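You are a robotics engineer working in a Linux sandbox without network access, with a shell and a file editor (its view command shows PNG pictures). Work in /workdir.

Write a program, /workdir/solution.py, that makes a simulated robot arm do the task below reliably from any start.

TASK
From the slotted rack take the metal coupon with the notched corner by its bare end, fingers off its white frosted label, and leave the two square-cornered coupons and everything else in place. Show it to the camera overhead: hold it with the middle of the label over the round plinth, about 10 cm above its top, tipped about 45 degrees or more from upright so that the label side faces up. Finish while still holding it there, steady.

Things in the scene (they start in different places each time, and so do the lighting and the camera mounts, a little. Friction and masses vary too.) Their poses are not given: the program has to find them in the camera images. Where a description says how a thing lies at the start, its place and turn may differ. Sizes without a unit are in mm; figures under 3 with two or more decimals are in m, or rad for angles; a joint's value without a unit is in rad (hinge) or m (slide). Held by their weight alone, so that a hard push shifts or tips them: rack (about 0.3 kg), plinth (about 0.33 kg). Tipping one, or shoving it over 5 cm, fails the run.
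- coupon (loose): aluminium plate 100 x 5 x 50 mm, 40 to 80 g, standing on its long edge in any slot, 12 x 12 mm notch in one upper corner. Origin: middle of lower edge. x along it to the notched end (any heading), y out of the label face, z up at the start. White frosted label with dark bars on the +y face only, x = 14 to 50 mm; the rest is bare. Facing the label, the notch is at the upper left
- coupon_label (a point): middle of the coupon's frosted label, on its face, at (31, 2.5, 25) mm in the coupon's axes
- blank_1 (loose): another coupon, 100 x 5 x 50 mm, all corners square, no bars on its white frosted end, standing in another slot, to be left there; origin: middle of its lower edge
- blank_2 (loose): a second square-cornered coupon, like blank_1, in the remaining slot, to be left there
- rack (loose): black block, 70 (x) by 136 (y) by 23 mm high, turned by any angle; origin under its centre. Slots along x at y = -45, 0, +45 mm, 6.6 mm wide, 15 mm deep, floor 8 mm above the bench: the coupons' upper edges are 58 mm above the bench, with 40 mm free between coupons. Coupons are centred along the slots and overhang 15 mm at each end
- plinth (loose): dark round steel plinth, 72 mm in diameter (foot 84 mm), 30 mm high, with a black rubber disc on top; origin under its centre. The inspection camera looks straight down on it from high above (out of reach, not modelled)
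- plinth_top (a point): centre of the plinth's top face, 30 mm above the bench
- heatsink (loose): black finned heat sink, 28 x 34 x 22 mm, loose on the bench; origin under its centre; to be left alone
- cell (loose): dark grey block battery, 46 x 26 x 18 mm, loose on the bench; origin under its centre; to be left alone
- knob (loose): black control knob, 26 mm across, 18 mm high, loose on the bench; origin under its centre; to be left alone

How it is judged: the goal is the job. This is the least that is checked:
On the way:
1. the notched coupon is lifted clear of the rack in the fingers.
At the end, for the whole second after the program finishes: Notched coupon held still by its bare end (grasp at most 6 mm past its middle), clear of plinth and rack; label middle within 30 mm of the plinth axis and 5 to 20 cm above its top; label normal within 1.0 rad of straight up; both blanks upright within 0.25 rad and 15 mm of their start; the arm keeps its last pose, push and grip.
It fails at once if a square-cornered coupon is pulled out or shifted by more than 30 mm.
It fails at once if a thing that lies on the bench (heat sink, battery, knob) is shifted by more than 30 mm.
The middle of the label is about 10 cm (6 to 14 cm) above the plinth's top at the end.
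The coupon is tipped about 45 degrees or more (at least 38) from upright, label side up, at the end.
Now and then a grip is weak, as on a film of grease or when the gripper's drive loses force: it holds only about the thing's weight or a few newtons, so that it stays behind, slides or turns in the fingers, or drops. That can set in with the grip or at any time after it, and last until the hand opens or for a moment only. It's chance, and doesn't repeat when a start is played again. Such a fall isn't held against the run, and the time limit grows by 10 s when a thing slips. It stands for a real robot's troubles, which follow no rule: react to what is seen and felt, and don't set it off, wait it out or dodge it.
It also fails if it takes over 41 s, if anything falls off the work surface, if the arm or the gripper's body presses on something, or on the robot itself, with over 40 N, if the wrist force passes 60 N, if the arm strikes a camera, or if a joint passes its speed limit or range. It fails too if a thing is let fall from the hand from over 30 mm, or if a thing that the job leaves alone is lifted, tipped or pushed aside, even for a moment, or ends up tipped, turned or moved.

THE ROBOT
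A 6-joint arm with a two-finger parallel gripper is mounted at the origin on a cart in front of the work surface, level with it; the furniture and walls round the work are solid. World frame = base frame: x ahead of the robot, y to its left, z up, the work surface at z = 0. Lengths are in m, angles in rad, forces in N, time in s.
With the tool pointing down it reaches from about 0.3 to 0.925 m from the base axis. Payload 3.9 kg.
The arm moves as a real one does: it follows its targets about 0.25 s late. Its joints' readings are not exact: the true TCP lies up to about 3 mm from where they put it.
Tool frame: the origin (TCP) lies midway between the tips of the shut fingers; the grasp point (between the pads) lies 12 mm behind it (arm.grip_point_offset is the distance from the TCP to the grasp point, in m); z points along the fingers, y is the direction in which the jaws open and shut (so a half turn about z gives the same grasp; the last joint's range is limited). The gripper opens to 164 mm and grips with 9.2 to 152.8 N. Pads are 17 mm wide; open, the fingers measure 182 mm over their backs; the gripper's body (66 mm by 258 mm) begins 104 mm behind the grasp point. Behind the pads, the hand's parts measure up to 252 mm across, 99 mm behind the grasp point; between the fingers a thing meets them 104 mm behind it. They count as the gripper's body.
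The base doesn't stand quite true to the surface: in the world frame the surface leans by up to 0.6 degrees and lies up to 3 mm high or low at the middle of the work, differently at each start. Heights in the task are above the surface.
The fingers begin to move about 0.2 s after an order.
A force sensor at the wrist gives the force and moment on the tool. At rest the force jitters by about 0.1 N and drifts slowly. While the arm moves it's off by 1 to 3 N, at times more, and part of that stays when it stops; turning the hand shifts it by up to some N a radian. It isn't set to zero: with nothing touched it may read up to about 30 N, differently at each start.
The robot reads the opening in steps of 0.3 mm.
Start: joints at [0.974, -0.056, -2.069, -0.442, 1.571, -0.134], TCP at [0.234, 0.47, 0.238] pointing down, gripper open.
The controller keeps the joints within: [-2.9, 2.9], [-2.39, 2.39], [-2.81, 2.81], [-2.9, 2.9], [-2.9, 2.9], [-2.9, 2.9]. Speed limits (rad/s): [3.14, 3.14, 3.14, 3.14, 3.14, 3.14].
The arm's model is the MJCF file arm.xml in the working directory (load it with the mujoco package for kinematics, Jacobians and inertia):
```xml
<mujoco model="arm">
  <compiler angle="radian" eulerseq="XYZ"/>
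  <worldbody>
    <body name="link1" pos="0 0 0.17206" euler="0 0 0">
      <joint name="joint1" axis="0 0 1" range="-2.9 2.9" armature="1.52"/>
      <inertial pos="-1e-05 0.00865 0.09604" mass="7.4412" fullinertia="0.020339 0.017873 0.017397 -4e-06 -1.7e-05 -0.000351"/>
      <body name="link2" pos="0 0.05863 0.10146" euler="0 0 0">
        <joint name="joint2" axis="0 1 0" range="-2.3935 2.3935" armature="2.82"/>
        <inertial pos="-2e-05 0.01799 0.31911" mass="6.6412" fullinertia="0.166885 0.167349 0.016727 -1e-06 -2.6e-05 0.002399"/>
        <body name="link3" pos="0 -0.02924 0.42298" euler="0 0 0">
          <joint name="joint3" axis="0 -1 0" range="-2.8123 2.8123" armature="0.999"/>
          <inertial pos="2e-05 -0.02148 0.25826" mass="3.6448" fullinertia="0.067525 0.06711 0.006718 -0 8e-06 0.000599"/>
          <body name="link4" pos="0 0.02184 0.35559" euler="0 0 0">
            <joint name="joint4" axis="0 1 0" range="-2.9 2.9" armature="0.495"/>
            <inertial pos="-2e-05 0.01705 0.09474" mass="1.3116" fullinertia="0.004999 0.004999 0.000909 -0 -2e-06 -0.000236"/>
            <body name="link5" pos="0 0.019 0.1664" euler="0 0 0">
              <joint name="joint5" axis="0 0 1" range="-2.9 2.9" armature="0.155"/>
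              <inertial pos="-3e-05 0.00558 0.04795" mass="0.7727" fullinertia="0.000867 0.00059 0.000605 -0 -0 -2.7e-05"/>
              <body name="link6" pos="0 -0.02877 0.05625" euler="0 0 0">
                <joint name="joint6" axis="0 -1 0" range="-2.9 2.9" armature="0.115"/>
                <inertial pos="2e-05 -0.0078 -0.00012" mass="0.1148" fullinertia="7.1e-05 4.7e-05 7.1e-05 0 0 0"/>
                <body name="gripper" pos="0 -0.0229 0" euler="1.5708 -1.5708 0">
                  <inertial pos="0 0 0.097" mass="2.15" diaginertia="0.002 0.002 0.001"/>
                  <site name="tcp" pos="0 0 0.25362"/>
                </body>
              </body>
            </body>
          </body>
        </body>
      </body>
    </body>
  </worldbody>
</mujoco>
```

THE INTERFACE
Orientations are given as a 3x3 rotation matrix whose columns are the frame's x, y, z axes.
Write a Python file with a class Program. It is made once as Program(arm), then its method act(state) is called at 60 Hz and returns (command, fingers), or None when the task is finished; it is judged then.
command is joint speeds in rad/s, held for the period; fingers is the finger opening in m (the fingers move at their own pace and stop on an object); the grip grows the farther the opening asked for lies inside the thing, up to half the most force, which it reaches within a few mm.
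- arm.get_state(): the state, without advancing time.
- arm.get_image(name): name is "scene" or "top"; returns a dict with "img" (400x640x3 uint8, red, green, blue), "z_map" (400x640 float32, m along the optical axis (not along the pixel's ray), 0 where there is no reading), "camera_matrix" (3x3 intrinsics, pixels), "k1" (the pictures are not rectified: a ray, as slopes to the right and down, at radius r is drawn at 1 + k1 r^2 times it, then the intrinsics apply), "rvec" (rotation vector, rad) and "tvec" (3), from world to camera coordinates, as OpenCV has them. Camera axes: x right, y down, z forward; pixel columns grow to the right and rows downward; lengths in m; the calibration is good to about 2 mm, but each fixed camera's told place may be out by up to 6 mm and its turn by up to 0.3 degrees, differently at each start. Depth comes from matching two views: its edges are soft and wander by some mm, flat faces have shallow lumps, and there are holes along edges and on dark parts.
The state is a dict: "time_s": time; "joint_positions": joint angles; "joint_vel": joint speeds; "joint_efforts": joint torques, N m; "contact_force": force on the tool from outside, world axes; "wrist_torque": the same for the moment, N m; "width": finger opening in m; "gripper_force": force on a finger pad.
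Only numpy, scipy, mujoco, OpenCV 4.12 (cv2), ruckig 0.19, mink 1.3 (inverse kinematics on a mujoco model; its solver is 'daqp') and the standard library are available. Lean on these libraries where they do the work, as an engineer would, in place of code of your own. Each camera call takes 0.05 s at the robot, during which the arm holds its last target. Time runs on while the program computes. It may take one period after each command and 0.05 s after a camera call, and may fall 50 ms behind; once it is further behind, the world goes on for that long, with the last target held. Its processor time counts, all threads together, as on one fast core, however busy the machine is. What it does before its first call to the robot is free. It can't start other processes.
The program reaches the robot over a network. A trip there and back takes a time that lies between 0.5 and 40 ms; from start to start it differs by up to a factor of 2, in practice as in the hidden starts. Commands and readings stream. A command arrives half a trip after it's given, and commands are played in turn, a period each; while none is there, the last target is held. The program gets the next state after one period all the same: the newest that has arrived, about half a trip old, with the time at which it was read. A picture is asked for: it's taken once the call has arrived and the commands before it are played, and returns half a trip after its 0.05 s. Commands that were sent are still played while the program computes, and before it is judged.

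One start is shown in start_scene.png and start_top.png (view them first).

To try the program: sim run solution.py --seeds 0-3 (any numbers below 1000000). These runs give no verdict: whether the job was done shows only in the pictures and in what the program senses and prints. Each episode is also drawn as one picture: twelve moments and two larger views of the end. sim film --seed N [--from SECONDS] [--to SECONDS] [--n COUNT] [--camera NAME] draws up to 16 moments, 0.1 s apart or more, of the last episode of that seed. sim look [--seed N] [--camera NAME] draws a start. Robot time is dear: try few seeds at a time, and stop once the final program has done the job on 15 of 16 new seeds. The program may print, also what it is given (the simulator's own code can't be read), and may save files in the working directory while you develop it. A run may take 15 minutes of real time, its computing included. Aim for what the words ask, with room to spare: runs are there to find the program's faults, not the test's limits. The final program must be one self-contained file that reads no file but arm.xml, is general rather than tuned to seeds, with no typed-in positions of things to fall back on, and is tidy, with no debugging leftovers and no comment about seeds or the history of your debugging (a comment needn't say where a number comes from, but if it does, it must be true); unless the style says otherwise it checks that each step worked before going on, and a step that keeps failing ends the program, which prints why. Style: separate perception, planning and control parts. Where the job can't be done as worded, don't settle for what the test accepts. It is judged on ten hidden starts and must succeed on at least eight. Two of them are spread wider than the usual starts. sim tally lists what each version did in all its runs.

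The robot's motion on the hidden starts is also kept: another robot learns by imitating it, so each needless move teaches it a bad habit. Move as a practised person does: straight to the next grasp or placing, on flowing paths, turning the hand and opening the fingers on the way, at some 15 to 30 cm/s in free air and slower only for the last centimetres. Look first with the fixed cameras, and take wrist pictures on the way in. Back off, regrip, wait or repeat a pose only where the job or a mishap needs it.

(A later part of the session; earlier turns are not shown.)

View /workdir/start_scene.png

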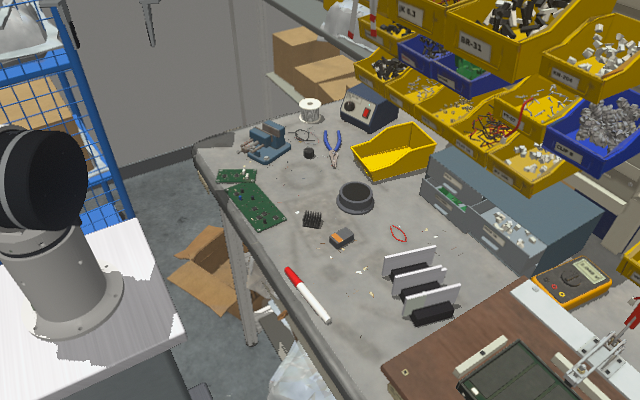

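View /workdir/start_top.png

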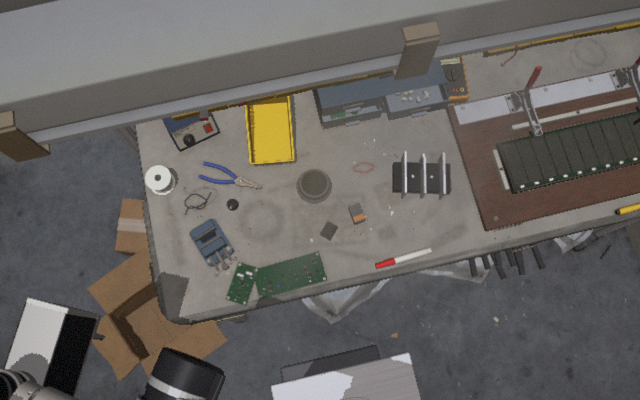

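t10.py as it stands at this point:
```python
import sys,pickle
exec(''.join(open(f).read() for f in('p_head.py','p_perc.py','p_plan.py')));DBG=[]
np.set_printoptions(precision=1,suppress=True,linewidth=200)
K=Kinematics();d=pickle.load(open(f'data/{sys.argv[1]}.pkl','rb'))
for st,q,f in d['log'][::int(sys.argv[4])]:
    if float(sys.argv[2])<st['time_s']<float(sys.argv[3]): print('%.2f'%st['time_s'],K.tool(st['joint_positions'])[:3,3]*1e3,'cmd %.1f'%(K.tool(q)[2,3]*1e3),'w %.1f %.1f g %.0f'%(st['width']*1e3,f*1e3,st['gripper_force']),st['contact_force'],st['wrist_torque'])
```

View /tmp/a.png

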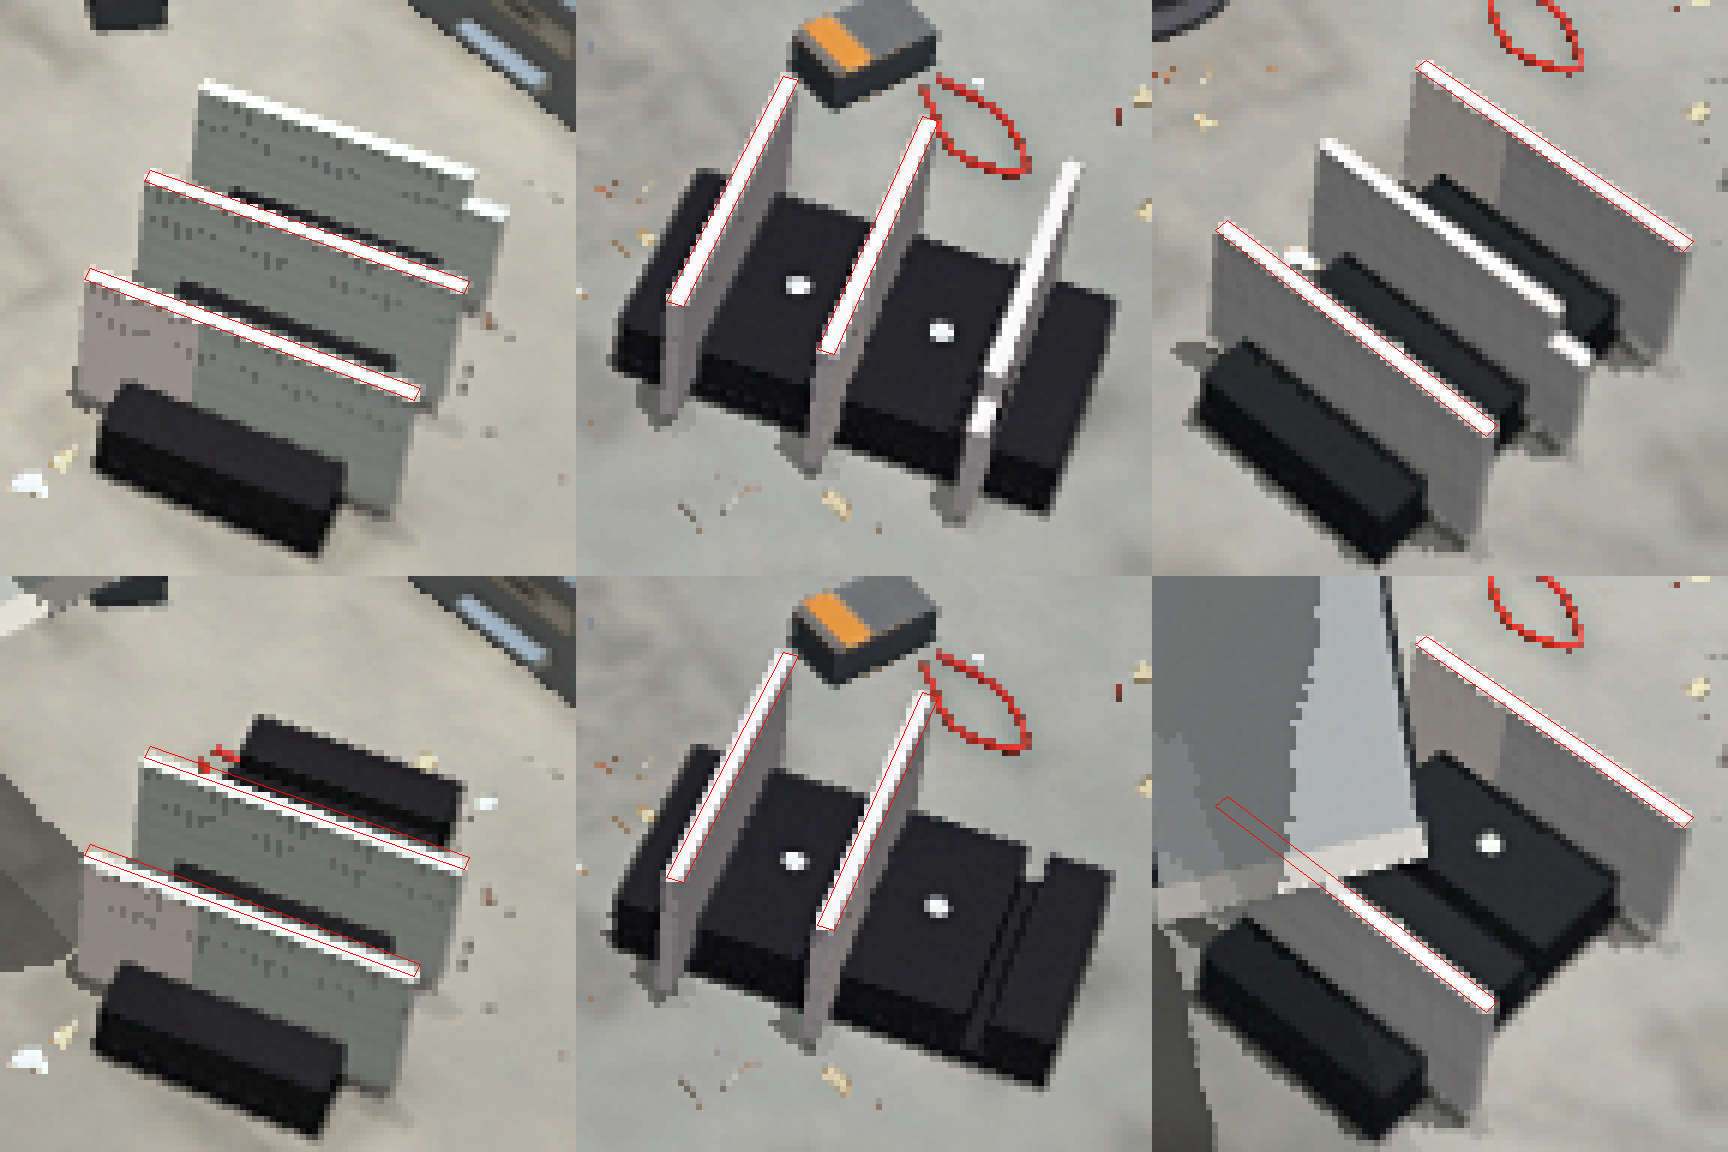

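```bash
cd /workdir && ls && python t10.py r5 3 7.5 4 | head -90; cat p_plan.py
```

```bash
cd /workdir && cat p_head.py p_ctrl.py
```

```text
arm.xml
build.sh
cap.py
data
dbg.py
dbg0.py
dev.py
e1.py
ed.py
exp1.py
mk.py
offline.py
p_ctrl.py
p_head.py
p_kin.py
p_perc.py
p_perc_old.py
p_plan.py
pics
ren.py
ren2.py
solution.py
start_scene.png
start_top.png
t1.py
t10.py
t11.py
t12.py
t13.py
t14.py
t15.py
t16.py
t2.py
t3.py
t4.py
t5.py
t6.py
t7.py
t8.py
t9.py
util.py
v1.py
v2.py
v3.py
3.02 [475.1  50.9  98.3] cmd 74.4 w 35.9 36.0 g 0 [ 3.1 -7.  -1.1] [-0.5 -0.1 -0.1]
3.09 [484.5  34.3  92.9] cmd 68.9 w 35.9 36.0 g 0 [ 0.8 -6.4 -0.9] [-0.4 -0.1 -0.1]
3.16 [493.8  17.7  87.5] cmd 63.6 w 35.9 36.0 g 0 [ 1.6 -9.4  0.2] [-0.5 -0.1 -0.1]
3.23 [503.2   1.   82.1] cmd 58.9 w 35.9 36.0 g 0 [ 2.1 -7.   1.3] [-0.5 -0.1 -0.2]
3.29 [512.4 -15.7  76.7] cmd 54.8 w 35.9 36.0 g 0 [ 0.7 -6.6  2.9] [-0.5 -0.1 -0.1]
3.36 [521.4 -32.   71.4] cmd 51.3 w 35.9 36.0 g 0 [ 2.7 -5.3 -0.6] [-0.5 -0.1 -0.2]
3.42 [529.7 -47.5  66.5] cmd 48.3 w 35.9 36.0 g 0 [-0.7 -7.9 -2. ] [-0.5 -0.1 -0.2]
3.49 [537.3 -61.9  61.9] cmd 46.0 w 35.9 36.0 g 0 [-0.8 -8.  -1.6] [-0.5 -0.1 -0.2]
3.56 [544.1 -75.   57.7] cmd 44.3 w 35.9 36.0 g 0 [ 2.8 -8.3 -0.8] [-0.5 -0.1 -0.2]
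3.62 [550.  -86.6  54.1] cmd 43.2 w 35.9 36.0 g 0 [ 0.6 -7.4 -3. ] [-0.6 -0.1 -0.2]
3.69 [555.  -96.5  51. ] cmd 42.6 w 35.9 36.0 g 0 [ 2.7 -6.2 -1.8] [-0.6 -0.1 -0.2]
3.76 [ 559.1 -104.6   48.5] cmd 42.4 w 35.9 36.0 g 0 [ 2.2 -8.  -1.7] [-0.6 -0.1 -0.2]
3.83 [ 562.2 -110.8   46.5] cmd 42.4 w 35.9 36.0 g 0 [ 2.  -7.9 -2.6] [-0.6 -0.1 -0.2]
4.04 [ 567.  -120.5   43.4] cmd 42.4 w 35.9 36.0 g 0 [ 2.3 -7.4 -0.4] [-0.5 -0.1 -0.2]
4.11 [ 567.6 -121.5   43.1] cmd 42.3 w 35.9 36.0 g 0 [ 1.4 -6.4 -1. ] [-0.5 -0.1 -0.2]
4.17 [ 567.9 -122.2   42.9] cmd 42.1 w 35.9 36.0 g 0 [ 1.5 -6.7 -1. ] [-0.5 -0.1 -0.2]
4.24 [ 568.2 -122.7   42.7] cmd 41.6 w 35.9 36.0 g 0 [ 2.  -6.3 -1.1] [-0.5 -0.1 -0.2]
4.31 [ 568.5 -123.3   42.6] cmd 41.0 w 35.9 36.0 g 0 [ 1.  -6.3 -0.8] [-0.4 -0.  -0.2]
4.38 [ 569.1 -124.4   42.5] cmd 40.0 w 35.9 36.0 g 0 [ 1.9 -6.5 -1. ] [-0.4 -0.1 -0.2]
4.44 [ 570.2 -126.1   42.3] cmd 38.7 w 35.9 36.0 g 0 [ 2.  -5.3 -0.5] [-0.4 -0.  -0.2]
4.51 [ 571.5 -128.7   41.7] cmd 37.2 w 35.9 36.0 g 0 [ 0.6 -5.3 -0.9] [-0.4 -0.  -0.2]
4.58 [ 573.4 -132.3   40.9] cmd 35.7 w 35.9 36.0 g 0 [ 1.8 -5.5 -0.9] [-0.4 -0.  -0.2]
4.64 [ 575.8 -137.2   39.9] cmd 34.5 w 35.9 36.0 g 0 [ 2.4 -5.  -1.7] [-0.4 -0.  -0.2]
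4.71 [ 578.7 -142.8   38.7] cmd 33.6 w 35.9 36.0 g 0 [ 1.3 -5.5 -1.3] [-0.4 -0.1 -0.2]
4.78 [ 581.7 -148.8   37.4] cmd 33.0 w 35.9 36.0 g 0 [-0.  -6.6 -1.3] [-0.5 -0.1 -0.2]
4.84 [ 584.6 -154.5   36.2] cmd 32.6 w 35.9 36.0 g 0 [ 0.5 -5.8 -1.6] [-0.5 -0.1 -0.2]
4.91 [ 587.1 -159.5   35.2] cmd 32.4 w 35.9 36.0 g 0 [ 1.4 -5.7 -2.6] [-0.5 -0.1 -0.2]
4.97 [ 589.1 -163.5   34.3] cmd 32.4 w 35.9 36.0 g 0 [ 0.8 -6.2 -2.1] [-0.5 -0.1 -0.2]
5.04 [ 590.6 -166.5   33.7] cmd 32.4 w 35.9 0.0 g 0 [ 2.4 -5.8 -1.8] [-0.5 -0.1 -0.2]
5.18 [ 592.4 -170.1   33. ] cmd 32.4 w 35.9 0.0 g 0 [ 2.  -6.9 -0.7] [-0.5 -0.1 -0.2]
5.25 [ 592.8 -170.9   32.8] cmd 32.4 w 35.9 0.0 g 0 [ 1.5 -6.3 -0.9] [-0.5 -0.1 -0.2]
5.32 [ 593.1 -171.4   32.7] cmd 32.4 w 30.9 0.0 g 0 [ 1.7 -6.4 -1.2] [-0.5 -0.1 -0.2]
5.38 [ 593.2 -171.7   32.6] cmd 32.4 w 22.3 0.0 g 0 [ 1.7 -6.3 -1.4] [-0.5 -0.1 -0.2]
5.45 [ 593.3 -171.9   32.6] cmd 32.4 w 12.5 0.0 g 0 [ 1.7 -6.5 -1.5] [-0.5 -0.1 -0.2]
5.52 [ 593.5 -171.9   32.6] cmd 32.4 w 4.5 0.0 g 77 [ 2.3 -6.3 -1.2] [-0.5 -0.2 -0.2]
5.58 [ 593.5 -172.    32.6] cmd 32.5 w 4.5 0.0 g 76 [ 1.6 -6.2 -1. ] [-0.5 -0.  -0.2]
5.65 [ 593.5 -172.1   32.6] cmd 33.3 w 4.5 0.0 g 76 [ 1.2 -6.3 -1.3] [-0.5  0.  -0.2]
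5.72 [ 593.5 -172.1   32.6] cmd 35.1 w 4.5 0.0 g 76 [ 1.4 -6.3 -0.9] [-0.4 -0.1 -0.2]
5.78 [ 593.5 -172.1   32.6] cmd 38.2 w 4.5 0.0 g 76 [ 1.7 -6.2  0.6] [-0.4 -0.1 -0.2]
5.85 [ 593.2 -172.    32.7] cmd 42.8 w 4.5 0.0 g 76 [ 2.  -6.9 -1.6] [-0.5 -0.1 -0.2]
5.92 [ 592.9 -171.9   33.7] cmd 49.2 w 4.5 0.0 g 76 [ 1.1 -6.5 -2.1] [-0.5 -0.1 -0.2]
5.98 [ 592.9 -172.    36.2] cmd 57.2 w 4.5 0.0 g 76 [ 1.4 -6.8 -1.8] [-0.5 -0.1 -0.2]
6.05 [ 593.1 -172.    39.9] cmd 62.8 w 4.5 0.0 g 76 [ 2.1 -7.1 -2.6] [-0.5 -0.1 -0.2]
6.12 [ 593.2 -172.1   45. ] cmd 64.5 w 4.5 0.0 g 76 [ 2.1 -6.  -3.5] [-0.5 -0.1 -0.2]
6.18 [ 592.8 -171.5   50.8] cmd 65.6 w 4.5 0.0 g 76 [ 1.8 -8.8 -2.6] [-0.6 -0.  -0.2]
6.25 [ 592.  -168.5   56.5] cmd 66.5 w 4.5 0.0 g 76 [ 2.4 -8.  -1. ] [-0.6 -0.2 -0.2]
6.32 [ 589.  -162.6   60.3] cmd 67.4 w 4.5 0.0 g 76 [ 1.1 -7.1 -2. ] [-0.6 -0.1 -0.2]
6.38 [ 584.3 -154.3   62.6] cmd 68.5 w 4.5 0.0 g 76 [ 2.1 -6.7 -1.9] [-0.6 -0.2 -0.2]
6.45 [ 578.2 -144.2   64.2] cmd 70.2 w 4.5 0.0 g 76 [ 2.2 -7.8 -3.2] [-0.5 -0.1 -0.2]
6.52 [ 571.1 -132.9   65.8] cmd 73.2 w 4.5 0.0 g 76 [ 3.4 -8.  -3.1] [-0.5 -0.2 -0.2]
6.58 [ 562.4 -120.3   67.5] cmd 78.2 w 4.5 0.0 g 76 [ 3.3 -7.  -2.4] [-0.5 -0.2 -0.2]
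6.65 [ 552.  -107.1   69.4] cmd 85.6 w 4.5 0.0 g 76 [ 4.4 -5.2 -1. ] [-0.5 -0.2 -0.2]
6.72 [540.1 -94.   72.3] cmd 95.0 w 4.5 0.0 g 76 [ 1.2 -6.3 -0.1] [-0.4 -0.1 -0.2]
6.78 [527.1 -81.9  76.7] cmd 105.5 w 4.5 0.0 g 76 [ 0.2 -6.4 -3.3] [-0.4 -0.1 -0.2]
6.85 [513.6 -71.1  82.9] cmd 114.8 w 4.5 0.0 g 76 [ 3.2 -4.4 -4.6] [-0.4 -0.1 -0.2]
6.92 [499.9 -61.1  90.3] cmd 120.9 w 4.5 0.0 g 76 [ 0.7 -5.3 -3.1] [-0.4  0.  -0.2]
6.98 [487.4 -51.5  98.2] cmd 125.2 w 4.5 0.0 g 76 [ 0.3 -4.9 -2.1] [-0.4  0.1 -0.2]
7.05 [477.3 -42.1 105.5] cmd 128.4 w 4.5 0.0 g 76 [ 0.8 -5.  -0.7] [-0.5  0.1 -0.2]
7.12 [468.9 -33.  111.2] cmd 130.6 w 4.5 0.0 g 76 [-1.5 -7.6 -1.1] [-0.6  0.1 -0.1]
7.18 [462.8 -24.4 115.8] cmd 132.2 w 4.5 0.0 g 76 [-1.7 -5.1 -0.6] [-0.8 -0.  -0.1]
7.25 [459.1 -16.2 119.8] cmd 133.3 w 4.5 0.0 g 76 [ 1.4 -7.6  0.6] [-0.9 -0.1 -0.1]
7.32 [456.9  -8.2 123. ] cmd 134.0 w 4.5 0.0 g 76 [ 0.8 -6.  -0.2] [-1.  -0.1 -0.1]
7.38 [455.8  -0.3 125.6] cmd 134.3 w 4.5 0.0 g 76 [ 2.5 -8.1 -2.2] [-1.2 -0.2 -0.1]
7.45 [455.6   7.4 127.9] cmd 134.3 w 4.5 0.0 g 76 [ 1.8 -8.2 -0.9] [-1.3 -0.2 -0.1]

# ------------------------------------------------------------------ planning

GRASP_ALONG = -0.020       # coupon x of the grasp; the label begins at +0.014
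GRASP_DEPTH = 0.025        # how far the fingertips reach down the coupon's faces
PINCH_OPENING = 0.036      # puts the fingers in the middle of the gaps between the coupons
TIP_GAP = 0.0018           # between the fingertips and what a fallen coupon lies on
SHOW_HEIGHT = 0.10
# Ways to show the label as (tip from upright, extra height, penalty); the second leaves more
# room under the hand.
SHOW_STYLES = ((np.radians(54), 0.0, 0.0), (np.radians(49), 0.01, 0.4))
FREE_SPEED, NEAR_SPEED, TURN_SPEED = 0.30, 0.08, 1.5
BODY_MARGIN, FINGER_MARGIN, SELF_MARGIN = 0.025, 0.012, 0.045
LEAST_ROOM, ROOM_IN_CLUTTER = 0.12, 0.6   # shares of a margin that must stay free
COUPON_BOX = (np.array([-0.05, -0.0025, 0]), np.array([0.05, 0.0025, 0.05]))
FINGER_BOX = (np.array([-0.0085, -0.0035, -0.116]), np.array([0.0085, 0.0035, 0]))
HAND_CORNERS = grid(*zip(*HAND_BODY))


class Kinematics:
    LIMITS = np.array([2.9, 2.39, 2.81, 2.9, 2.9, 2.9]) - 0.08

    def __init__(self):
        self.configuration = mink.Configuration(mujoco.MjModel.from_xml_path("arm.xml"))
        self.task = mink.FrameTask("tcp", "site", position_cost=1.0, orientation_cost=0.3)

    def tool(self, q):
        self.configuration.update(q)
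        data = self.configuration.data
        return pose(data.site_xpos[0], data.site_xmat[0].reshape(3, 3))

    def joint_centres(self, q):
        self.configuration.update(q)
        return self.configuration.data.xanchor.copy()

    def wrist_balls(self, q):
        """Centres of balls that cover joint 4 with its motor, and the link out to joint 6."""
        centres = self.joint_centres(q)
        motor = centres[3] - 0.08 * self.configuration.data.xaxis[3]
        return np.vstack([motor, np.linspace(centres[3], centres[4], 3), centres[5]])

    def solve(self, tool, seed):
        """Joint angles near the seed for a tool pose, or None."""
        self.task.set_target(mink.SE3.from_matrix(tool))
        q = np.array(seed, float)
        for _ in range(15):
            if np.abs(self.tool(q) - tool).max() < 5e-5:
                q[5] = (q[5] + np.pi) % (2 * np.pi) - np.pi
                return q if (np.abs(q) < self.LIMITS).all() else None
            step = mink.solve_ik(self.configuration, [self.task], 1.0, "daqp", damping=1e-6, limits=[])
            q = q + step * min(1.0, 1.0 / np.abs(step).max())
        return None


def box_distance(points, box):
    beyond = np.maximum(box[0] - points, points - box[1])
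    return np.linalg.norm(np.maximum(beyond, 0), axis=-1) + np.minimum(beyond.max(-1), 0)


class Obstacles:
    """Tells the room round the robot as the share of its margins that is free: 1 clear, 0 touching."""

    WRIST_RADII = np.array([0.07, 0.07, 0.05, 0.05, 0.06])
    COLUMN_RADIUS = 0.08

    def __init__(self, points):
        self.points, self.tree = points, cKDTree(points)

    def box_room(self, frame, box, margin):
        reach = np.linalg.norm(box[1] - box[0]) / 2 + margin
        near = self.points[self.tree.query_ball_point(apply(frame, (box[0] + box[1]) / 2), reach)]
        return box_distance((near - frame[:3, 3]) @ frame[:3, :3], box).min(initial=margin) / margin

    def body_room(self, tool):
        above_bench = apply(tool, HAND_CORNERS)[:, 2].min()
        return min(above_bench / BODY_MARGIN, self.box_room(tool, HAND_BODY, BODY_MARGIN))

    def finger_room(self, tool, opening):
        middle = opening / 2 + FINGER_BOX[1][1]
        return min(self.box_room(tool @ pose([0, side * middle, 0]), FINGER_BOX, FINGER_MARGIN) for side in (-1, 1))

    def hand_room(self, tool, opening, hold=None):
        load = 1.0 if hold is None else self.box_room(tool @ hold, COUPON_BOX, FINGER_MARGIN)
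        return min(self.body_room(tool), self.finger_room(tool, opening), load)

    def arm_room(self, kinematics, q):
        centres, wrist = kinematics.joint_centres(q), kinematics.wrist_balls(q)
        column = np.vstack([np.linspace([0, 0, 0], centres[1], 6), np.linspace(centres[1], centres[2], 8)])
        to_self = np.linalg.norm(wrist[:, None] - column, axis=2).min(1) - self.COLUMN_RADIUS
        to_things = np.minimum(self.tree.query(wrist)[0], wrist[:, 2])
        return min((to_self - self.WRIST_RADII).min() / SELF_MARGIN,
                   (to_things - self.WRIST_RADII).min() / BODY_MARGIN, 1.0)


class Path:
    """The TCP runs along a B-spline while the hand turns as it would between two joint poses."""

    def __init__(self, kinematics, start, end, vias=()):
        """Each via is a control point of the spline and the share of the turn made by then."""
        self.kinematics, self.start, self.end = kinematics, start, end
        rows = [(kinematics.tool(start)[:3, 3], 0.0), *vias, (kinematics.tool(end)[:3, 3], 1.0)]
        degree = min(3, len(rows) - 1)
        knots = np.pad(np.linspace(0, 1, len(rows) - degree + 1), degree, mode="edge")
        curve = BSpline(knots, np.array([np.append(*row) for row in rows]), degree)
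        self.shares, self.tools = [], []
        for *position, share in curve(np.linspace(0, 1, 33)):
            self.shares.append(share)
            self.tools.append(pose(position, kinematics.tool(start + share * (end - start))[:3, :3]))

    @cached_property
    def joints(self):
        """Joint angles along the path, or None if the arm cannot follow it."""
        joints = [self.start]
        for advance, tool in zip(np.diff(self.shares), self.tools[1:]):
            seed = joints[-1] + advance * (self.end - self.start)
            q = self.kinematics.solve(tool, seed)
            if q is None or np.abs(q - seed).max() > 0.6:
                return None
            joints.append(q)
        return np.array(joints)

    def room(self, obstacles, opening, hold=None):
        room = min(obstacles.hand_room(tool, opening, hold) for tool in self.tools)
        if room < -0.1 or self.joints is None:
            return -np.inf
        return min(room, *(obstacles.arm_room(self.kinematics, q) for q in self.joints[::2]))

    def timed(self, first_speed=FREE_SPEED, last_speed=FREE_SPEED, top_speed=FREE_SPEED):
        """Joint targets, one per period, from rest to rest."""
        if self.joints is None:
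            raise StepFailed("a path leaves the arm's reach")
        joints, positions = self.joints, np.array(self.tools)[:, :3, 3]
        lengths = np.linalg.norm(np.diff(positions, axis=0), axis=1)
        covered = np.cumsum(lengths) - lengths / 2
        speed = np.minimum(first_speed + 2 * covered, last_speed + 2 * (lengths.sum() - covered))
        turns = np.abs(np.diff(joints, axis=0)).max(1)
        spans = ((lengths / np.minimum(speed, top_speed)) ** 4 + (turns / TURN_SPEED) ** 4) ** 0.25 + 1e-4
        times = np.append(0, np.cumsum(spans))

        request, profile = ruckig.InputParameter(1), ruckig.Trajectory(1)
        request.target_position = [times[-1]]
        request.max_velocity, request.max_acceleration, request.max_jerk = [1.0], [3.0], [20.0]
        ruckig.Ruckig(1).calculate(request, profile)
        ticks = np.minimum(np.arange(1, profile.duration / DT + 1) * DT, profile.duration)
        return CubicSpline(times, joints)([profile.at_time(t)[0][0] for t in ticks])


@dataclass
class Grasp:
    tool: np.ndarray        # tool pose on the coupon
    entry: np.ndarray       # from there back to where the last, straight stretch begins
    opening: float
    width: float            # of the coupon between the pads
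    penalty: float          # grasps of equal penalty differ by a half turn of the hand


def rack_grasps(coupon):
    """Pinches of a standing coupon's bare end: from above, or else leaning or from the end."""
    ways = ((0, False), (0, True), (0.35, False), (-0.35, False), (-0.35, True), (0.6, False), (-0.6, False))
    for penalty, (lean, from_end) in enumerate(ways):
        for half_turn in (0, np.pi):
            rotation = turn([0, 1, 0], lean) @ np.diag([1.0, -1, -1]) @ turn(UP, half_turn)
            tool = coupon @ pose([GRASP_ALONG, 0, COUPON_HEIGHT - GRASP_DEPTH], rotation)
            entry = coupon[:3, :3] @ ([-0.058, 0, 0.015] if from_end else [0, 0, GRASP_DEPTH + 0.02])
            yield Grasp(tool, entry, PINCH_OPENING, COUPON_THICKNESS, penalty)


def fallen_grasps(coupon, bench_level, obstacles):
    """Grasps of a fallen coupon's bare end, across its edges or its faces, with room for the fingers."""
    ways = []   # (jaw axis, finger direction, offset of the fingertips, way back, width), in the coupon's axes
    # Across the edges only with the label up: the hand cannot turn far enough to bring it up otherwise.
    for lean in (0, 0.35, -0.35) if coupon[2, 1] > 0.5 else ():
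        back = np.array([0, 1, 0])
        height = TIP_GAP - COUPON_THICKNESS / 2 + FINGER_BOX[1][0] * abs(np.sin(lean))
        ways.append((UP, turn(UP, lean) @ -back, height * back, back, COUPON_HEIGHT))
    for angle in np.radians([0, 180, 45, 135, 90]):
        back = turn([0, 1, 0], -angle) @ UP
        ways.append(([0, 1, 0], -back, 0.003 * back, back, COUPON_THICKNESS))

    def placings(jaws, fingers, offset, entry, width):
        rotation = np.column_stack([np.cross(jaws, fingers), jaws, fingers])
        for spare, along in itertools.product((0.024, 0.014, 0.008), (-0.026, -0.040, -0.014)):
            tool, opening = coupon @ pose(offset + [along, 0, COUPON_HEIGHT / 2], rotation), width + spare
            if tool[2, 2] < -0.3 and tool[2, 3] - abs(tool[2, 1]) * opening / 2 > bench_level + TIP_GAP / 2:
                room = min(obstacles.finger_room(pose(share * entry) @ tool, opening) for share in (0, 0.3, 0.6, 1))
                yield room, (tool, opening)

    for penalty, (jaws, fingers, offset, back, width) in enumerate(ways):
        entry = 0.045 * coupon[:3, :3] @ back
        room, placing = best_of(placings(jaws, fingers, offset, entry, width), ample=0.45)
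        if room > LEAST_ROOM:
            for half_turn in (0, np.pi):
                yield Grasp(placing[0] @ pose(rotation=turn(UP, half_turn)), entry, placing[1], width, penalty)


def best_of(options, ample=0.85):
    """The first (room, choice) with ample room, or else the one with the most."""
    best = (-np.inf, None)
    for room, choice in options:
        if room > ample:
            return room, choice
        if room > best[0] + 0.1:
            best = (room, choice)
    return best


class Planner:
    def __init__(self, kinematics):
        self.kinematics = kinematics

    def is_robot(self, points, q):
        """Which of the points lie on the robot's own hand and arm."""
        tool, centres = self.kinematics.tool(q), self.kinematics.joint_centres(q)
        links = np.vstack([np.linspace(centres[k], centres[k + 1], 6) for k in (1, 2, 3, 4)])
        hand = (HAND_BODY[0], HAND_BODY[1] * [1, 1, 0])
        return ((box_distance(apply(np.linalg.inv(tool), points), hand) < 0.03)
                | (cKDTree(links).query(points)[0] < 0.16))

    def reach(self, tool, q):
        """Joint angles for a tool pose, from a seed that already faces it."""
        seed = q.copy()
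        position = self.kinematics.tool(q)[:3, 3]
        seed[0] += np.arctan2(tool[1, 3], tool[0, 3]) - np.arctan2(position[1], position[0])
        seed[5] += Rotation.from_matrix(self.kinematics.tool(seed)[:3, :3].T @ tool[:3, :3]).as_rotvec()[2]
        return self.kinematics.solve(tool, seed)

    @staticmethod
    def show_tools(hold, target, step):
        """(penalty, tool pose) pairs that put the label on the target, tipped up, in any heading."""
        down = np.diag([1.0, -1, -1])
        normal = down @ hold[:3, 1]
        level = turn(UP, -np.arctan2(normal[1], normal[0])) @ down
        for (tip, height, penalty), heading in itertools.product(SHOW_STYLES, np.radians(np.arange(0, 360, step))):
            rotation = turn(UP, heading) @ turn([0, -1, 0], max(0, tip - np.arcsin(np.clip(normal[2], -1, 1)))) @ level
            yield penalty, pose(target + height * UP - rotation @ apply(hold, LABEL_MIDDLE), rotation)

    def show_poses(self, q, hold, target, obstacles, opening, step=15):
        """(effort, joint angles) for showing the label, with the least effort first."""
        found = []
        for penalty, tool in self.show_tools(hold, target, step):
            room = obstacles.hand_room(tool, opening, hold)
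            end = self.reach(tool, q) if room > 0.4 else None
            if end is None:
                continue
            room = min(room, obstacles.arm_room(self.kinematics, end))
            hides_label = np.linalg.norm((self.kinematics.wrist_balls(end)[:3] - target)[:, :2], axis=1).min() < 0.08
            if room > 0.4:
                effort = np.linalg.norm((end - q) * [2, 2, 2, 1.5, 1, 0.7])
                found.append((effort + penalty + 5 * (1 - room) + 3 * hides_label, end))
        return sorted(found, key=lambda item: item[0])

    def approach(self, q, grasps, coupon, target, obstacles, least_room=LEAST_ROOM):
        """Choose a grasp that also suits showing; return it and the path to its entry."""
        def routes(grasp, end):
            start, entry = self.kinematics.tool(q)[:3, 3], grasp.tool[:3, 3] + grasp.entry
            back, inward = unit(grasp.entry), unit(entry * [-1, -1, 0])
            if np.linalg.norm(entry - start) < 0.08:
                path = Path(self.kinematics, q, end)
                yield path.room(obstacles, grasp.opening), path
            for lead, pull in ((0.08, 0), (0.05, 0.08), (0.025, 0.12), (0.01, 0.18)):
                turn_in = entry + lead * back + pull / 4 * inward
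                before = (start + 2 * turn_in) / 3 + pull * inward
                before[2] = max(before[2], turn_in[2], 0.10)
                path = Path(self.kinematics, q, end, [(before, 0.85), (turn_in, 1), (entry + lead / 3 * back, 1)])
                yield path.room(obstacles, grasp.opening), path

        def options():
            for _, group in itertools.groupby(grasps, lambda grasp: grasp.penalty):
                ranked = []
                for grasp in group:
                    end = self.reach(pose(grasp.entry) @ grasp.tool, q)
                    if end is None or min(obstacles.body_room(grasp.tool),
                                          obstacles.arm_room(self.kinematics, end)) < least_room:
                        continue
                    shows = self.show_poses(end, np.linalg.inv(grasp.tool) @ coupon, target, obstacles, grasp.width, 30)
                    if shows:
                        ranked.append((shows[0][0] + 0.35 * abs(end[5] - q[5]), grasp, end))
                for _, grasp, end in sorted(ranked, key=lambda item: item[0]):
                    room, path = best_of(routes(grasp, end))
                    yield min(room, obstacles.body_room(grasp.tool)), (grasp, path)

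        room, choice = best_of(options())
        DBG.append(('approach room', room))
        if room < least_room:
            lie = ", which lies label down" if coupon[2, 1] < -0.5 else ""
            raise StepFailed(f"there is no room for a grasp from which to show the coupon{lie}")
        return choice

    def straight(self, q, tool):
        end = self.kinematics.solve(tool, q)
        if end is None:
            raise StepFailed("a pose is out of reach")
        return Path(self.kinematics, q, end)

    def depart(self, q, ends, obstacles, opening, hold=None):
        """The path to one of the ends that first rises clear, or where there is no headroom, slides out."""
        tool = self.kinematics.tool(q)
        start, inward = tool[:3, 3], unit(tool[:3, 3] * [-1, -1, 0])
        along = unit(np.cross(tool[:3, 1], UP))
        exits = [[0.035 * UP, 0.08 * UP, 0.125 * UP],
                 [0.025 * UP, 0.05 * UP, 0.075 * UP, 0.08 * UP + 0.08 * inward]]
        for way in (along, -along):
            exits.append([0.012 * UP, 0.024 * UP, 0.032 * UP, 0.035 * UP + 0.06 * way,
                          0.04 * UP + 0.12 * way + 0.03 * inward, 0.09 * UP + 0.12 * way + 0.10 * inward])
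        if start[2] > 0.10:
            exits.insert(0, [0.02 * UP])

        def options():
            for steps, end in itertools.product(exits, ends):
                finish = self.kinematics.tool(end)[:3, 3]
                between = (start + steps[-1] + finish) / 2
                between[2] = max(between[2], finish[2] + 0.01)
                path = Path(self.kinematics, q, end, [(start + step, 0) for step in steps] + [(between, 0.5)])
                yield path.room(obstacles, opening, hold), path

        room, path = best_of(options())
        DBG.append(('depart room', room))
        if room < min(LEAST_ROOM, obstacles.hand_room(tool, opening, hold) - 0.1):
            raise StepFailed("there is no free way on from the grasp")
        return path

    def carry(self, q, hold, target, obstacles, opening):
        """The path that lifts the coupon and swings it over the plinth."""
        shows = self.show_poses(q, hold, target, obstacles, opening)[:4]
        return self.depart(q, [end for _, end in shows], obstacles, opening, hold)

    def stand_aside(self, q, home, obstacles, opening):
        """The path towards the start pose, just far enough to give the cameras a free view."""
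        here, there = self.kinematics.tool(q)[:3, 3], self.kinematics.tool(home)[:3, 3]
        remaining = np.arctan2(there[1], there[0]) - np.arctan2(here[1], here[0])
        end = home.copy()
        end[0] -= np.sign(remaining) * max(0, abs(remaining) - 0.8)
        end[5] = q[5]
        return self.depart(q, [end], obstacles, opening)
```

```text
"""Take the notched coupon from the rack and show its label over the plinth.

Perception finds things in the two fixed cameras' pictures, planning chooses the grasp and
the paths, control plays them and watches the grip. Program ties the steps together.
"""
import copy
import itertools
from collections import deque
from dataclasses import dataclass
from functools import cached_property

import cv2
import mink
import mujoco
import numpy as np
import ruckig
from scipy import ndimage, optimize
from scipy.interpolate import BSpline, CubicSpline
from scipy.spatial import cKDTree
from scipy.spatial.transform import Rotation

cv2.setNumThreads(1)

DT = 1 / 60
UP = np.array([0.0, 0.0, 1.0])
CAMERAS = ("scene", "top")

# Sizes of the things, in m.
COUPON_LENGTH, COUPON_THICKNESS, COUPON_HEIGHT = 0.100, 0.005, 0.050
NOTCH = 0.012
LABEL_MIDDLE = np.array([0.031, 0.0025, 0.025])
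RACK_HALF = np.array([0.035, 0.068])
RACK_HEIGHT, SLOT_FLOOR = 0.023, 0.008
SLOTS = (-0.045, 0.0, 0.045)
PLINTH_RADIUS, PLINTH_FOOT_RADIUS, PLINTH_HEIGHT = 0.036, 0.042, 0.030
DISC_RADIUS = 0.029

# The hand in the tool frame: its body as a (low, high) box, and the black panels on the body's
# long sides as x of the face, half length and z of the edge nearest the fingers.
HAND_BODY = (np.array([-0.032, -0.129, -0.2536]), np.array([0.032, 0.129, -0.116]))
PANEL = (0.032, 0.1215, -0.131)


class StepFailed(Exception):
    """A step did not work and the job cannot go on."""


def pose(position=(0, 0, 0), rotation=np.eye(3)):
    matrix = np.eye(4)
    matrix[:3, :3], matrix[:3, 3] = rotation, position
    return matrix


def turn(axis, angle):
    return cv2.Rodrigues(np.asarray(axis, float) * angle)[0]


def unit(vector):
    return vector / np.linalg.norm(vector)


def apply(frame, points):
    return np.asarray(points) @ frame[:3, :3].T + frame[:3, 3]


def grid(*axes):
    return np.stack(np.meshgrid(*axes, indexing="ij"), -1).reshape(-1, len(axes))


# ------------------------------------------------------------------- control

class Control:
    """Streams joint targets and finger orders. Its generators yield one joint speed per period."""

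    PICTURE_AGE = 0.05     # s from a picture to the first state after it
    FIRM_GRIP = 12.0       # N

    def __init__(self, arm, kinematics):
        self.arm, self.kinematics = arm, kinematics
        self.state = arm.get_state()
        self.target = np.array(self.state["joint_positions"])
        self.speed = np.zeros(6)
        self.fingers = self.state["width"]

    def step(self, target):
        self.speed, self.target = (target - self.target) / DT, target
        return self.speed

    def brake(self):
        for speed in np.linspace(self.speed, np.zeros(6), 8)[1:]:
            yield self.step(self.target + speed * DT)

    def play(self, targets, stop=lambda: False, force_limit=25.0):
        """Follow the targets; brake and return False if stop() is true or the hand meets something."""
        unloaded, recent = np.array(self.state["contact_force"]), deque(maxlen=4)
        for target in targets:
            recent.append(self.state["contact_force"] - unloaded)
            if stop() or np.linalg.norm(np.sum(recent, 0)) > force_limit * recent.maxlen:
                yield from self.brake()
                return False
            yield self.step(target)
        return True

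    def wait(self, until, limit):
        for _ in range(round(limit / DT)):
            if until():
                return True
            yield self.step(self.target)
        return False

    def pause(self, duration):
        yield from self.wait(lambda: False, duration)

    def lag(self):
        """How far the TCP still is from its target."""
        return np.linalg.norm((self.kinematics.tool(self.target)
                               - self.kinematics.tool(self.state["joint_positions"]))[:3, 3])

    def look(self):
        """A picture from each camera, and the tool's pose in each."""
        views, tools = [], []
        for name in CAMERAS:
            views.append(View(self.arm.get_image(name)))
            self.state = self.arm.get_state()
            tools.append(self.kinematics.tool(self.state["joint_positions"]
                                              - self.PICTURE_AGE * self.state["joint_vel"]))
        return views, tools

    def holds(self, width):
        return abs(self.state["width"] - width) < 0.0015 + 0.1 * width

    def grips_firmly(self):
        return self.state["gripper_force"] > self.FIRM_GRIP

    def start_closing(self, width):
        """Order a full squeeze on the coupon's faces, but only a touch on its thin edges."""
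        self.fingers = 0.0 if width == COUPON_THICKNESS else width - 0.001

    def tighten(self, width):
        """Wait for the fingers to arrive, then close them further until the grip is firm."""
        yield from self.wait(lambda: self.grips_firmly() or self.state["width"] < width, 1.0)
        for _ in range(round(1.2 / DT)):
            if self.grips_firmly():
                return
            self.fingers = max(0.0, self.fingers - 0.004 * DT)
            yield self.step(self.target)

    def set_fingers(self, opening):
        self.fingers = opening
        yield from self.wait(lambda: abs(self.state["width"] - opening) < 0.002, 1.5)


# ------------------------------------------------------------------- the job

class Mishap(Exception):
    """The coupon was missed or lost; it has to be looked for and taken again."""


class Program:
    ATTEMPTS = 4
    LIFT_OFF_PERIODS = 21  # the coupon is still in its slot after a stop within these

    def __init__(self, arm):
        self.kinematics = Kinematics()
        self.planner = Planner(self.kinematics)
        self.pad_middle = np.array([0, 0, -arm.grip_point_offset])
        self.control = Control(arm, self.kinematics)
        self.home = self.control.target.copy()
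        self.hand_offsets = {}
        self.steps = self.run()

    def act(self, state):
        self.control.state = state
        try:
            return next(self.steps), self.control.fingers
        except StopIteration:
            return None
        except StepFailed as reason:
            print(f"Stopped: {reason}.")
            return None

    def run(self):
        views, _ = self.control.look()
        survey = Survey(views)
        target = survey.plinth_top + SHOW_HEIGHT * UP
        points = self.surroundings(views, survey)
        coupon, in_slot = survey.coupon, True
        for attempt in range(1, self.ATTEMPTS + 1):
            if in_slot:
                before = Obstacles(np.vstack([points, survey.coupon_tops(with_target=True)]))
                after = Obstacles(np.vstack([points, survey.coupon_tops(with_target=False)]))
                grasps, least_room = rack_grasps(coupon.mean()), LEAST_ROOM
            else:
                seen = np.vstack([points, self.surroundings(views, survey)])
                seen = seen[box_distance(apply(np.linalg.inv(coupon.mean()), seen), COUPON_BOX) > 0.008]
                before = after = Obstacles(np.vstack([seen, survey.coupon_tops(with_target=False),
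                                                      survey.rack_and_plinth()]))
                grasps, least_room = fallen_grasps(coupon.mean(), survey.bench_level(coupon), after), ROOM_IN_CLUTTER
            grasp, path = self.planner.approach(self.control.target, grasps, coupon.mean(), target, before, least_room)
            hold = np.linalg.inv(grasp.tool) @ coupon.mean()
            try:
                correction = yield from self.reach_in(coupon, grasp, path)
                yield from self.grip_and_carry(grasp, hold, target + correction, after)
                yield from self.present(grasp, hold, target + correction)
                return
            except Mishap as mishap:
                print(f"Attempt {attempt}: {mishap}.")
            if attempt < self.ATTEMPTS:
                views, coupon, in_slot = yield from self.search(survey, grasp, after)
        raise StepFailed("the coupon could not be taken and kept")

    def surroundings(self, views, survey):
        points = survey.apart_from_rack(np.vstack([solid_points(view) for view in views]))
        return points[~self.is_robot(points)]

    def is_robot(self, points):
        return self.planner.is_robot(points, self.control.state["joint_positions"])

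    def reach_in(self, coupon, grasp, path):
        """Bring the open fingers round the coupon, lined up by a look at the hand on the way."""
        control, planner = self.control, self.planner
        control.fingers = grasp.opening
        if not (yield from control.play(path.timed(last_speed=0.12))):
            raise StepFailed("the arm met something on its way to the coupon")
        for _ in range(2):
            correction, self.hand_offsets = coupon.line_up(*control.look())
            if self.hand_offsets:
                break
        else:
            print("The hand was not made out in the pictures; trusting the cameras' calibration.")
        DBG.append(('corr', correction * 1e3, list(self.hand_offsets), grasp.penalty))
        yield from control.wait(lambda: abs(control.state["width"] - grasp.opening) < 0.004, 1.0)
        tool = pose(correction) @ grasp.tool
        targets = planner.straight(control.target, tool).timed(NEAR_SPEED, NEAR_SPEED)
        if not (yield from control.play(targets, force_limit=8.0)):
            raise Mishap("a finger met something")
        return correction

    def grip_and_carry(self, grasp, hold, target, obstacles):
        """Close the fingers and lift; a grip that fades before the coupon is up is taken afresh."""
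        control = self.control
        at_grasp = control.target
        control.start_closing(grasp.width)
        yield from control.pause(0.1)
        targets = self.planner.carry(at_grasp, hold, target, obstacles, grasp.width).timed(NEAR_SPEED)
        lift_off, onward = np.split(targets, [self.LIFT_OFF_PERIODS])
        for regrips_left in (2, 1, 0):
            yield from control.tighten(grasp.width)
            yield from control.wait(lambda: control.holds(grasp.width), 0.2)
            if not control.holds(grasp.width):
                raise Mishap("the fingers did not close on the coupon")
            for step in itertools.takewhile(lambda _: control.grips_firmly(), lift_off):
                yield control.step(step)
            if control.grips_firmly():
                break
            if not regrips_left:
                raise StepFailed("the gripper does not get a firm grip")
            print("The grip is weak; gripping again.")
            yield from control.set_fingers(min(grasp.opening, grasp.width + 0.012))
            yield from control.play(self.planner.straight(control.target, self.kinematics.tool(at_grasp)).timed())
            control.start_closing(grasp.width)
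        yield from self.move_holding(onward, grasp)

    def move_holding(self, targets, grasp):
        control = self.control
        arrived = yield from control.play(targets, stop=lambda: not control.holds(grasp.width))
        if arrived:
            yield from control.wait(lambda: control.lag() < 0.002 or not control.holds(grasp.width), 1.0)
        if not control.holds(grasp.width):
            raise Mishap("the coupon slipped out of the fingers")
        if not arrived:
            raise StepFailed("the arm met something while carrying the coupon")

    def present(self, grasp, hold, target):
        """Check that the coupon sits still in the hand, and put its label right if it has slipped."""
        control = self.control
        was_weak = False
        for _ in range(6):
            views, tools = control.look()
            as_seen = [pose(self.hand_offsets.get(camera, 0)) @ tool for camera, tool in enumerate(tools)]
            seen = find_in_hand(views, as_seen, hold, self.pad_middle)
            if seen is None:
                print("The coupon is felt in the fingers but not seen there.")
                seen = hold
            slip = np.linalg.norm(apply(seen, LABEL_MIDDLE) - apply(hold, LABEL_MIDDLE))
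            miss = target - apply(tools[-1] @ seen, LABEL_MIDDLE)
            DBG.append(('inhand', slip * 1e3, miss * 1e3, Rotation.from_matrix(hold[:3,:3].T@seen[:3,:3]).as_rotvec(degrees=True), apply(np.linalg.inv(seen), self.pad_middle) * 1e3))
            newly_weak = not (control.grips_firmly() or was_weak)
            hold, was_weak = seen, not control.grips_firmly()
            if np.linalg.norm(miss[:2]) > 0.012 or abs(miss[2]) > 0.02:
                print("The coupon has moved in the fingers; putting the label back over the plinth.")
                path = self.planner.straight(control.target, pose(miss) @ self.kinematics.tool(control.target))
                yield from self.move_holding(path.timed(top_speed=0.15), grasp)
            elif slip > 0.006 or newly_weak:
                yield from self.move_holding([control.target] * 24, grasp)
            else:
                yield from self.move_holding([control.target], grasp)
                if apply(np.linalg.inv(hold), self.pad_middle)[0] > 0.005:
                    raise StepFailed("the coupon has slid so that the fingers are at its label")
                tip = np.degrees(np.arcsin(min(1.0, (tools[-1] @ hold)[2, 1])))
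                print(f"Showing the label {1000 * np.linalg.norm(miss[:2]):.0f} mm from the plinth's axis, "
                      f"{1000 * (SHOW_HEIGHT - miss[2]):.0f} mm above its top, tipped {tip:.0f} degrees.")
                return
        raise StepFailed("the coupon does not come to rest in the fingers")

    def search(self, survey, grasp, obstacles):
        """Open the hand and find the coupon again, standing aside if the cameras need it."""
        control = self.control
        yield from control.set_fingers(grasp.opening)
        views, _ = control.look()
        coupon = find_in_slot(survey, views)
        if coupon:
            return views, coupon, True
        path = self.planner.stand_aside(control.target, self.home, obstacles, grasp.opening)
        if not (yield from control.play(path.timed(NEAR_SPEED))):
            raise StepFailed("the arm met something while standing aside")
        for _ in range(3):
            views, _ = control.look()
            standing = find_in_slot(survey, views)
            coupon = standing or find_fallen(survey, views, self.is_robot)
            if coupon:
                DBG.append(('found', standing is not None, coupon.mean()[:3, 3], coupon.mean()[:3, 0], coupon.mean()[:3, 1], list(coupon.frames)))
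                return views, coupon, standing is not None
        raise StepFailed("the coupon is nowhere to be seen")
```

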